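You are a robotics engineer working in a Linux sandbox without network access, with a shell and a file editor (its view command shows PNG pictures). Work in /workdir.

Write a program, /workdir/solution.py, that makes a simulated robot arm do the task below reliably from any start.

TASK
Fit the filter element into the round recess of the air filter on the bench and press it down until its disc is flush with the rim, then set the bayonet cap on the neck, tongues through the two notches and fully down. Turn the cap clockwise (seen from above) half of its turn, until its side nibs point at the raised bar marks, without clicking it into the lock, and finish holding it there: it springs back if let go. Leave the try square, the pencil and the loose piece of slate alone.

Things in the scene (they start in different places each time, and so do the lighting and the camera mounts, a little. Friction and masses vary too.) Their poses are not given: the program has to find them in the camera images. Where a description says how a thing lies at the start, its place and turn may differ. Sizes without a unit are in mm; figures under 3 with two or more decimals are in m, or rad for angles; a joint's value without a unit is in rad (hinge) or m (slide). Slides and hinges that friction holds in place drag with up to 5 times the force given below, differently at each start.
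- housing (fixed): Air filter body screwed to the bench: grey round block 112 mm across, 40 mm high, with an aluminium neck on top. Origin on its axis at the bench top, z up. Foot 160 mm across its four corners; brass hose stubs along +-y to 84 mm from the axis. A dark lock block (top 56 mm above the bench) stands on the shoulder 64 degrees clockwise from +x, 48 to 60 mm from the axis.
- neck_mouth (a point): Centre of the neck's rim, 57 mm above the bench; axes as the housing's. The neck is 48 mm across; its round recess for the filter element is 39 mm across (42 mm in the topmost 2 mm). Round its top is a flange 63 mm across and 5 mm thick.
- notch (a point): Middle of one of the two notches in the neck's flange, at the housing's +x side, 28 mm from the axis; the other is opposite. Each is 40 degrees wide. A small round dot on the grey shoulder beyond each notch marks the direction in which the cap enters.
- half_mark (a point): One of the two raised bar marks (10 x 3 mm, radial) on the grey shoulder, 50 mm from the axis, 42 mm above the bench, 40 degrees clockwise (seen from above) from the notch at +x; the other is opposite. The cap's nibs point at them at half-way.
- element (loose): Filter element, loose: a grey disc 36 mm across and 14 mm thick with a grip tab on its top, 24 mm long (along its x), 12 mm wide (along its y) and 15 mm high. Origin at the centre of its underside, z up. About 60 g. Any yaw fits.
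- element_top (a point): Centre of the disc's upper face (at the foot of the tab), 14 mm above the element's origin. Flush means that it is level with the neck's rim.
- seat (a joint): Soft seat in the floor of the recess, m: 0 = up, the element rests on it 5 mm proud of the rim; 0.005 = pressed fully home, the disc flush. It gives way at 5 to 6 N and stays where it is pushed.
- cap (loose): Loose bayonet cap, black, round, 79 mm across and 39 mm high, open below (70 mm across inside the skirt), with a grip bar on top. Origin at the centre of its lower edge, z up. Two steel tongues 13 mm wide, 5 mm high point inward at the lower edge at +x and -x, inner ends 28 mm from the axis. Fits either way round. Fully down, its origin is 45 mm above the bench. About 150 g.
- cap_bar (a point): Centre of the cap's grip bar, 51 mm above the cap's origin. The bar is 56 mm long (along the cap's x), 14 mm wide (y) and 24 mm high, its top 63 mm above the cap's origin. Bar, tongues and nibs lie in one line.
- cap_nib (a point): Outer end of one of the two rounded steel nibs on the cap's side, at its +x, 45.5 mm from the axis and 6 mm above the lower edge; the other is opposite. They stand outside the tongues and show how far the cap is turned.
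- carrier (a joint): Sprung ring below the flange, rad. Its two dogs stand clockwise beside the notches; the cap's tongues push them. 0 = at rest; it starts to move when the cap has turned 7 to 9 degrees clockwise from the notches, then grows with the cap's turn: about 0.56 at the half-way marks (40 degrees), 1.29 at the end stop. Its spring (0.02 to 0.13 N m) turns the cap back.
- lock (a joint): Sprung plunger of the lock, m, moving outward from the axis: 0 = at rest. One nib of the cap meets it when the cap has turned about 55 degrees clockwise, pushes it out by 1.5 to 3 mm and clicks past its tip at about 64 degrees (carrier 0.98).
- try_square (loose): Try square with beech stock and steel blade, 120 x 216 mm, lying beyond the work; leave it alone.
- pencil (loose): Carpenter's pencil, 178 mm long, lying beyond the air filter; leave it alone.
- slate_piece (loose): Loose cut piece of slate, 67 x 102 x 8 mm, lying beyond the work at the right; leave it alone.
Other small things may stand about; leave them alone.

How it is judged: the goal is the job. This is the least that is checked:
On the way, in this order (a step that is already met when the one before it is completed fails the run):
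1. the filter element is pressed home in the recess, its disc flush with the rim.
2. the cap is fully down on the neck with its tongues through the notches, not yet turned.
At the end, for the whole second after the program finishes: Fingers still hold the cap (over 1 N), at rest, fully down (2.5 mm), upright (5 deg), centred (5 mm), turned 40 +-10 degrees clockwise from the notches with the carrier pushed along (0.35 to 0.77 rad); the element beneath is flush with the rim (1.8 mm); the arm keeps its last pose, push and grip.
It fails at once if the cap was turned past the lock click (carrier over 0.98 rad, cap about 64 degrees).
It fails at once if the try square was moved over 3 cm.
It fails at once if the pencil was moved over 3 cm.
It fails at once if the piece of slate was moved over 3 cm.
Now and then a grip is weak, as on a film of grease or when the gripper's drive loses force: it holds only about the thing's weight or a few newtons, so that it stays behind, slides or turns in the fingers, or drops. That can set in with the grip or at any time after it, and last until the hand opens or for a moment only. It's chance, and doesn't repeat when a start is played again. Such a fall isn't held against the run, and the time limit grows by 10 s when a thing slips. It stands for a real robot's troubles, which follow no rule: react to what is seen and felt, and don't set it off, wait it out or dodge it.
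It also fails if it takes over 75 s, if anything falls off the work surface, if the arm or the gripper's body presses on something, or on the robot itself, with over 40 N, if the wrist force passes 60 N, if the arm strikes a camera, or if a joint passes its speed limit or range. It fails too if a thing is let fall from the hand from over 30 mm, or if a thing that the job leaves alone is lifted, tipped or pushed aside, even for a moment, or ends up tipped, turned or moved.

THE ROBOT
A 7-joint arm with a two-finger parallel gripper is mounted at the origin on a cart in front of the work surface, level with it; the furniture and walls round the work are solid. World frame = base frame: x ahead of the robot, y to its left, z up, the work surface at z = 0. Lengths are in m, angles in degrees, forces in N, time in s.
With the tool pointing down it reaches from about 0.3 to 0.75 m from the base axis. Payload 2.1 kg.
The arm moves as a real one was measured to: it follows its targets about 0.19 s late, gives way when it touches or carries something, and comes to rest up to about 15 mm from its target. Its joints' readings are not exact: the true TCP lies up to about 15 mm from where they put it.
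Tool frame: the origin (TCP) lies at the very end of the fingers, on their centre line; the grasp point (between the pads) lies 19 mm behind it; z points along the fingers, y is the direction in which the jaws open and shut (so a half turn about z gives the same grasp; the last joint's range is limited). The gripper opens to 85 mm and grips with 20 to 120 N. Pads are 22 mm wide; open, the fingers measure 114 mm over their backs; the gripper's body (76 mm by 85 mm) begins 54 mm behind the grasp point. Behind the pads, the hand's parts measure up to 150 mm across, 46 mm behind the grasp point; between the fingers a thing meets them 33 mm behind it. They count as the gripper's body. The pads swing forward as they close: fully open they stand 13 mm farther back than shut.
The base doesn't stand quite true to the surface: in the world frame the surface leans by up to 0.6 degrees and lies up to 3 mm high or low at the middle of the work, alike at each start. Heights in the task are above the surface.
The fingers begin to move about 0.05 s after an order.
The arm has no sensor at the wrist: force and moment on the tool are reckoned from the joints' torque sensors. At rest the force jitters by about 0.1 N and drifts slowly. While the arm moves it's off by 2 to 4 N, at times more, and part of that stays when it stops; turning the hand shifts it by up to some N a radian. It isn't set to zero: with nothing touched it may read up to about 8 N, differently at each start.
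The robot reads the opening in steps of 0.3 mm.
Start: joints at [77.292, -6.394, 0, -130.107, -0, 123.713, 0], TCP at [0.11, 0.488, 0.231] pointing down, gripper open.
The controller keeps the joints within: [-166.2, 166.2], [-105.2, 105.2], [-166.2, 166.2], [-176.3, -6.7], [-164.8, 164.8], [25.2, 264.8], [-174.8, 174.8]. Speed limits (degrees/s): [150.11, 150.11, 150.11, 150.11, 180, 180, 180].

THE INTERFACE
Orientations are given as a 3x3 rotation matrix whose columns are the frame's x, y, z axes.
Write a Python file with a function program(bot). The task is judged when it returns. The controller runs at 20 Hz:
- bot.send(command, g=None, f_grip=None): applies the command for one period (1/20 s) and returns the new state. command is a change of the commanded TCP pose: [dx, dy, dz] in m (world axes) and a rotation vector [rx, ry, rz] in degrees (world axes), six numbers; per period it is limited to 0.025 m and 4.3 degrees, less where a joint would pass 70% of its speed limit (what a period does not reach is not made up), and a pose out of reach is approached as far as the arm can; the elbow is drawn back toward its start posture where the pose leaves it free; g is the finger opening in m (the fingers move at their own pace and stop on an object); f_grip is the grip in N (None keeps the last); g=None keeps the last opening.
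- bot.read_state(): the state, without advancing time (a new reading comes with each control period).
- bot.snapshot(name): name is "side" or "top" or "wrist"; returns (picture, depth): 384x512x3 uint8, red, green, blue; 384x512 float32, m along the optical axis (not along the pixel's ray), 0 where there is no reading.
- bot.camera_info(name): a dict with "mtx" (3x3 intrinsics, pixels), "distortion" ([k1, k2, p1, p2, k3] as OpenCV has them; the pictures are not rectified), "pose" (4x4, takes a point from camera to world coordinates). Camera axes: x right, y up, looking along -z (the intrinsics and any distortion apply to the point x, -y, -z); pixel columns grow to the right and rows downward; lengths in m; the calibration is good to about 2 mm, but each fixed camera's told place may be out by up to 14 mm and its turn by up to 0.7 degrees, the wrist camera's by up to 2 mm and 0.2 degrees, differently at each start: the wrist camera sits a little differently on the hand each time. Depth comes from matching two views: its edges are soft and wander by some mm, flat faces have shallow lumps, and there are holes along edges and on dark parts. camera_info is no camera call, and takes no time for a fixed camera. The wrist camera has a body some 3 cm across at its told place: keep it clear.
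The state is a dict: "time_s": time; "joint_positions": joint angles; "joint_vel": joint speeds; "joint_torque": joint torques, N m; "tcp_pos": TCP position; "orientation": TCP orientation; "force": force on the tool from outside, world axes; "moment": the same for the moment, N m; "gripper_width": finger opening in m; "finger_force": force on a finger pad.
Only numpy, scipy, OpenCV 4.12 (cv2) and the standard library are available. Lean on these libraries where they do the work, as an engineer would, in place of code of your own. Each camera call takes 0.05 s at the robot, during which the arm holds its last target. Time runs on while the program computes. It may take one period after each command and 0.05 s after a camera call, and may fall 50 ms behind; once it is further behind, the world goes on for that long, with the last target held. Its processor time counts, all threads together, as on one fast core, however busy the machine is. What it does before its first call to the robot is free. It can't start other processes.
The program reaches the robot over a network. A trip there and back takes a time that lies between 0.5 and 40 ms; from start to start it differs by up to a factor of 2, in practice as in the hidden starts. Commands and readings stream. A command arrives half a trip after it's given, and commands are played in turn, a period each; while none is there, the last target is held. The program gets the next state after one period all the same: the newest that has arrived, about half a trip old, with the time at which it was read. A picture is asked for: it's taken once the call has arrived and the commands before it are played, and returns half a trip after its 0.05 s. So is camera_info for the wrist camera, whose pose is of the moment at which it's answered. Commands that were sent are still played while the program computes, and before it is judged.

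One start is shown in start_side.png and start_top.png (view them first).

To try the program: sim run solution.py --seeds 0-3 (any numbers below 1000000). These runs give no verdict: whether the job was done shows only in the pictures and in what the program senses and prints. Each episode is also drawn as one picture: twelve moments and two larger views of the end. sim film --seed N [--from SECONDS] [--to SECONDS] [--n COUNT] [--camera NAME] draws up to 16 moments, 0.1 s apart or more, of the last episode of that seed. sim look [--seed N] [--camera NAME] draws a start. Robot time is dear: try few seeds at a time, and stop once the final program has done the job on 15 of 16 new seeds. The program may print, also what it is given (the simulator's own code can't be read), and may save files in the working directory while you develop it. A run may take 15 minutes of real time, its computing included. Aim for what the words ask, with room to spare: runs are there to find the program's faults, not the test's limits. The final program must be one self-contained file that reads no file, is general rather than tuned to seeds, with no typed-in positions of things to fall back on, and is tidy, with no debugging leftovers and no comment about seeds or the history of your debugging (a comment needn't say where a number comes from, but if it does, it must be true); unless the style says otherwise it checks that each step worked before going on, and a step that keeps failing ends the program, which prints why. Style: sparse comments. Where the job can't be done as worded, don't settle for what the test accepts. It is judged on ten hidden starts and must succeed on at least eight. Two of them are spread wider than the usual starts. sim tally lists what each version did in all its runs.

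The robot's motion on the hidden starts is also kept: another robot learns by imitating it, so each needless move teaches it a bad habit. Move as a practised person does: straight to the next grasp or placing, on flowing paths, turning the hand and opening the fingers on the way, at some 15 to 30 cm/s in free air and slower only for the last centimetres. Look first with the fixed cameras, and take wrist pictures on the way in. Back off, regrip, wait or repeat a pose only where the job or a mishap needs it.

View /workdir/start_side.png

View /workdir/start_top.png

```bash
cd /workdir; ls -la; sim --help; sim run --help; sim look --help; sim film --help; nproc; python3 -V; python3 -c "import matplotlib; print('mpl')"
```

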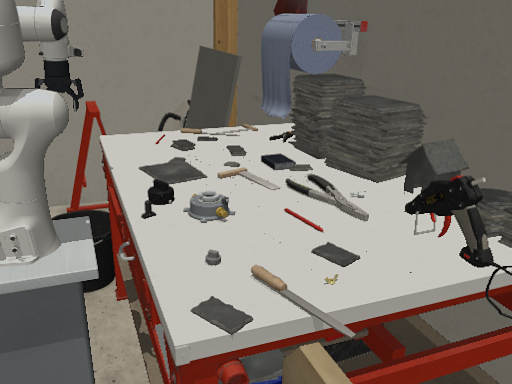

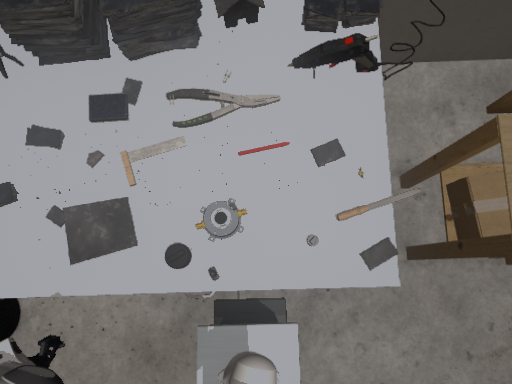

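```text
total 456
drwxr-xr-x  3 agent agent   4096 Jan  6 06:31 .
drwxr-xr-x 23 root  root    4096 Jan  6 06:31 ..
drwxr-xr-x  2 agent agent   4096 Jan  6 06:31 pics
-rw-r--r--  1 agent agent 248636 Jan  1  1970 start_side.png
-rw-r--r--  1 agent agent 202297 Jan  1  1970 start_top.png
usage: sim [-h] {run,look,film,tally} ...

positional arguments:
  {run,look,film,tally}

options:
  -h, --help            show this help message and exit
usage: sim run [-h] [--seeds SEEDS] [--film] program

positional arguments:
  program

options:
  -h, --help     show this help message and exit
  --seeds SEEDS
  --film
usage: sim look [-h] [--seed SEED] [--camera CAMERA]

options:
  -h, --help       show this help message and exit
  --seed SEED
  --camera CAMERA
usage: sim film [-h] [--seed SEED] [--from START] [--to STOP] [--n N]
                [--camera CAMERA]

options:
  -h, --help       show this help message and exit
  --seed SEED
  --from START
  --to STOP
  --n N
  --camera CAMERA
4
Python 3.13.15
Traceback (most recent call last):
  File "<string>", line 1, in <module>
    import matplotlib; print('mpl')
    ^^^^^^^^^^^^^^^^^
ModuleNotFoundError: No module named 'matplotlib'
```

```bash
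cd /workdir; mkdir -p d; cat > grab.py <<'E'
import numpy as np, pickle, time,os
def program(bot):
    out={'s':bot.read_state()}
    for n in ['top','side','wrist']:
        out[n]=(bot.snapshot(n),bot.camera_info(n))
        print(n,out[n][1])
    print(out['s'], bot.read_state()['time_s'])
    k=len(os.listdir('/workdir/d'))
    pickle.dump(out,open(f'/workdir/d/g{k}_{os.getpid()}.pkl','wb'))
E
sim run grab.py --seeds 0-1; ls d pics; for s in 2 3 4 5; do sim look --seed $s --camera top; done; sim tally
```

```text
seed 0: ran (1.54 s)
  peaks (forces smoothed over 0.04 s; joint_speed as a share of its limit): {'wrist_N': 0.04, 'joint_speed': 0.0}
  printed:
    top {'mtx': array([[420.12822692,   0.        , 252.45513923],
           [  0.        , 420.12822692, 195.50738138],
           [  0.        ,   0.        ,   1.        ]]), 'distortion': array([0.02693367, 0.        , 0.        , 0.        , 0.        ]), 'pose': array([[-3.08678363e-03,  9.85779000e-01, -1.68018558e-01,
             3.58270966e-01],
           [-9.99944287e-01, -1.34671001e-03,  1.04693984e-02,
             1.16630238e-03],
           [ 1.00942408e-02,  1.68041514e-01,  9.85728236e-01,
             1.36463006e+00],
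           [ 0.00000000e+00,  0.00000000e+00,  0.00000000e+00,
             1.00000000e+00]])}
    side {'mtx': array([[474.91693755,   0.        , 251.69360055],
           [  0.        , 474.91693755, 196.7624184 ],
           [  0.        ,   0.        ,   1.        ]]), 'distortion': array([-0.02488,  0.     ,  0.     ,  0.     ,  0.     ]), 'pose': array([[ 0.9292414 ,  0.15167745, -0.33690409,  0.11497592],
           [-0.36866358,  0.32030917, -0.87263348, -1.18125115],
           [-0.02444535,  0.93509143,  0.35356249,  0.52796146],
           [ 0.        ,  0.        ,  0.        ,  1.        ]])}
    wrist {'mtx': array([[380.48572948,   0.        , 257.23519057],
           [  0.        , 380.48572948, 189.53500185],
           [  0.        ,   0.        ,   1.        ]]), 'distortion': array([-0.08771573,  0.        ,  0.        ,  0.        ,  0.        ]), 'pose': array([[-9.75366051e-01, -2.10050425e-01, -6.73786760e-02,
             7.82264141e-02],
           [ 2.20592368e-01, -9.28375632e-01, -2.99094790e-01,
             4.15956785e-01],
           [ 2.72266819e-04, -3.06590126e-01,  9.51841594e-01,
             3.74135471e-01],
           [ 0.00000000e+00,  0.00000000e+00,  0.00000000e+00,
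             1.00000000e+00]])}
    {'time_s': 0.0, 'joint_positions': array([ 7.72918493e+01, -6.45261588e+00, -3.87956435e-02, -1.30061154e+02,
           -9.29832219e-06,  1.23718133e+02,  2.78884337e-04]), 'joint_vel': array([-0.04907987,  0.00652808, -0.03774187, -0.00716569,  0.01873296,
            0.05427879,  0.01521972]), 'joint_torque': array([  1.00543158, -27.5849925 ,   0.90814576,  23.10881958,
             0.99333841,   1.98013465,  -0.15794252]), 'tcp_pos': array([0.11041824, 0.4881436 , 0.23219766]), 'orientation': array([[ 2.20645666e-01,  9.75353971e-01,  3.47947650e-04],
           [ 9.75352158e-01, -2.20645927e-01,  1.88238665e-03],
           [ 1.91276652e-03, -7.59689643e-05, -9.99998168e-01]]), 'force': array([ 1.96475467,  1.88876532, -3.04327717]), 'moment': array([ 0.25632461, -0.47452474, -0.13012337]), 'finger_force': 0.0, 'gripper_width': 0.085428} 0.2333
seed 1: ran (1.52 s)
  peaks (forces smoothed over 0.04 s; joint_speed as a share of its limit): {'wrist_N': 0.04, 'joint_speed': 0.0}
  printed:
    top {'mtx': array([[420.12822692,   0.        , 252.45513923],
           [  0.        , 420.12822692, 195.50738138],
           [  0.        ,   0.        ,   1.        ]]), 'distortion': array([0.02693367, 0.        , 0.        , 0.        , 0.        ]), 'pose': array([[-0.01883538,  0.98932936, -0.14447369,  0.34816059],
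           [-0.99979712, -0.01760567,  0.00978553, -0.00659628],
           [ 0.00713755,  0.14462869,  0.98946026,  1.35385283],
           [ 0.        ,  0.        ,  0.        ,  1.        ]])}
    side {'mtx': array([[474.91693755,   0.        , 251.69360055],
           [  0.        , 474.91693755, 196.7624184 ],
           [  0.        ,   0.        ,   1.        ]]), 'distortion': array([-0.02488,  0.     ,  0.     ,  0.     ,  0.     ]), 'pose': array([[ 0.9330628 ,  0.14690065, -0.32835045,  0.13276442],
           [-0.35961178,  0.35922984, -0.86118133, -1.17688584],
           [-0.00855482,  0.92161495,  0.3880112 ,  0.55210171],
           [ 0.        ,  0.        ,  0.        ,  1.        ]])}
    wrist {'mtx': array([[380.48572948,   0.        , 257.23519057],
           [  0.        , 380.48572948, 189.53500185],
           [  0.        ,   0.        ,   1.        ]]), 'distortion': array([-0.08771573,  0.        ,  0.        ,  0.        ,  0.        ]), 'pose': array([[-9.75366066e-01, -2.10050340e-01, -6.73787243e-02,
             7.82274862e-02],
           [ 2.20592302e-01, -9.28375656e-01, -2.99094765e-01,
             4.15956358e-01],
           [ 2.72189751e-04, -3.06590112e-01,  9.51841599e-01,
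             3.74136451e-01],
           [ 0.00000000e+00,  0.00000000e+00,  0.00000000e+00,
             1.00000000e+00]])}
    {'time_s': 0.0, 'joint_positions': array([ 7.72920322e+01, -6.45244832e+00, -3.90506279e-02, -1.30061336e+02,
            4.23512887e-05,  1.23718617e+02, -8.25091820e-05]), 'joint_vel': array([-0.042345  ,  0.02363223,  0.05012753,  0.03267744,  0.02451422,
            0.01931958,  0.02841455]), 'joint_torque': array([  0.47069017, -26.57684709,   0.41872155,  23.97624437,
             0.62951679,   2.87329223,  -0.14249692]), 'tcp_pos': array([0.11041879, 0.48814422, 0.23219551]), 'orientation': array([[ 2.20641203e-01,  9.75354981e-01,  3.47248944e-04],
           [ 9.75353163e-01, -2.20641463e-01,  1.88494335e-03],
           [ 1.91510640e-03, -7.72058136e-05, -9.99998163e-01]]), 'force': array([-0.24019869, -3.1463719 , -0.82106004]), 'moment': array([-0.14227821,  0.03166926, -0.10761568]), 'finger_force': 0.0, 'gripper_width': 0.085428} 0.2167
2 run
d:
g0_882.pkl
g1_881.pkl

pics:
picture: /workdir/pics/look_1.png
picture: /workdir/pics/look_2.png
picture: /workdir/pics/look_3.png
picture: /workdir/pics/look_4.png
version 1, grab.py: 2 runs, on seeds 0-1; peak wrist force 0 N, highest fall 0 mm, largest shift of a thing to be left alone 0 mm
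The program as it stands hasn't run.
```

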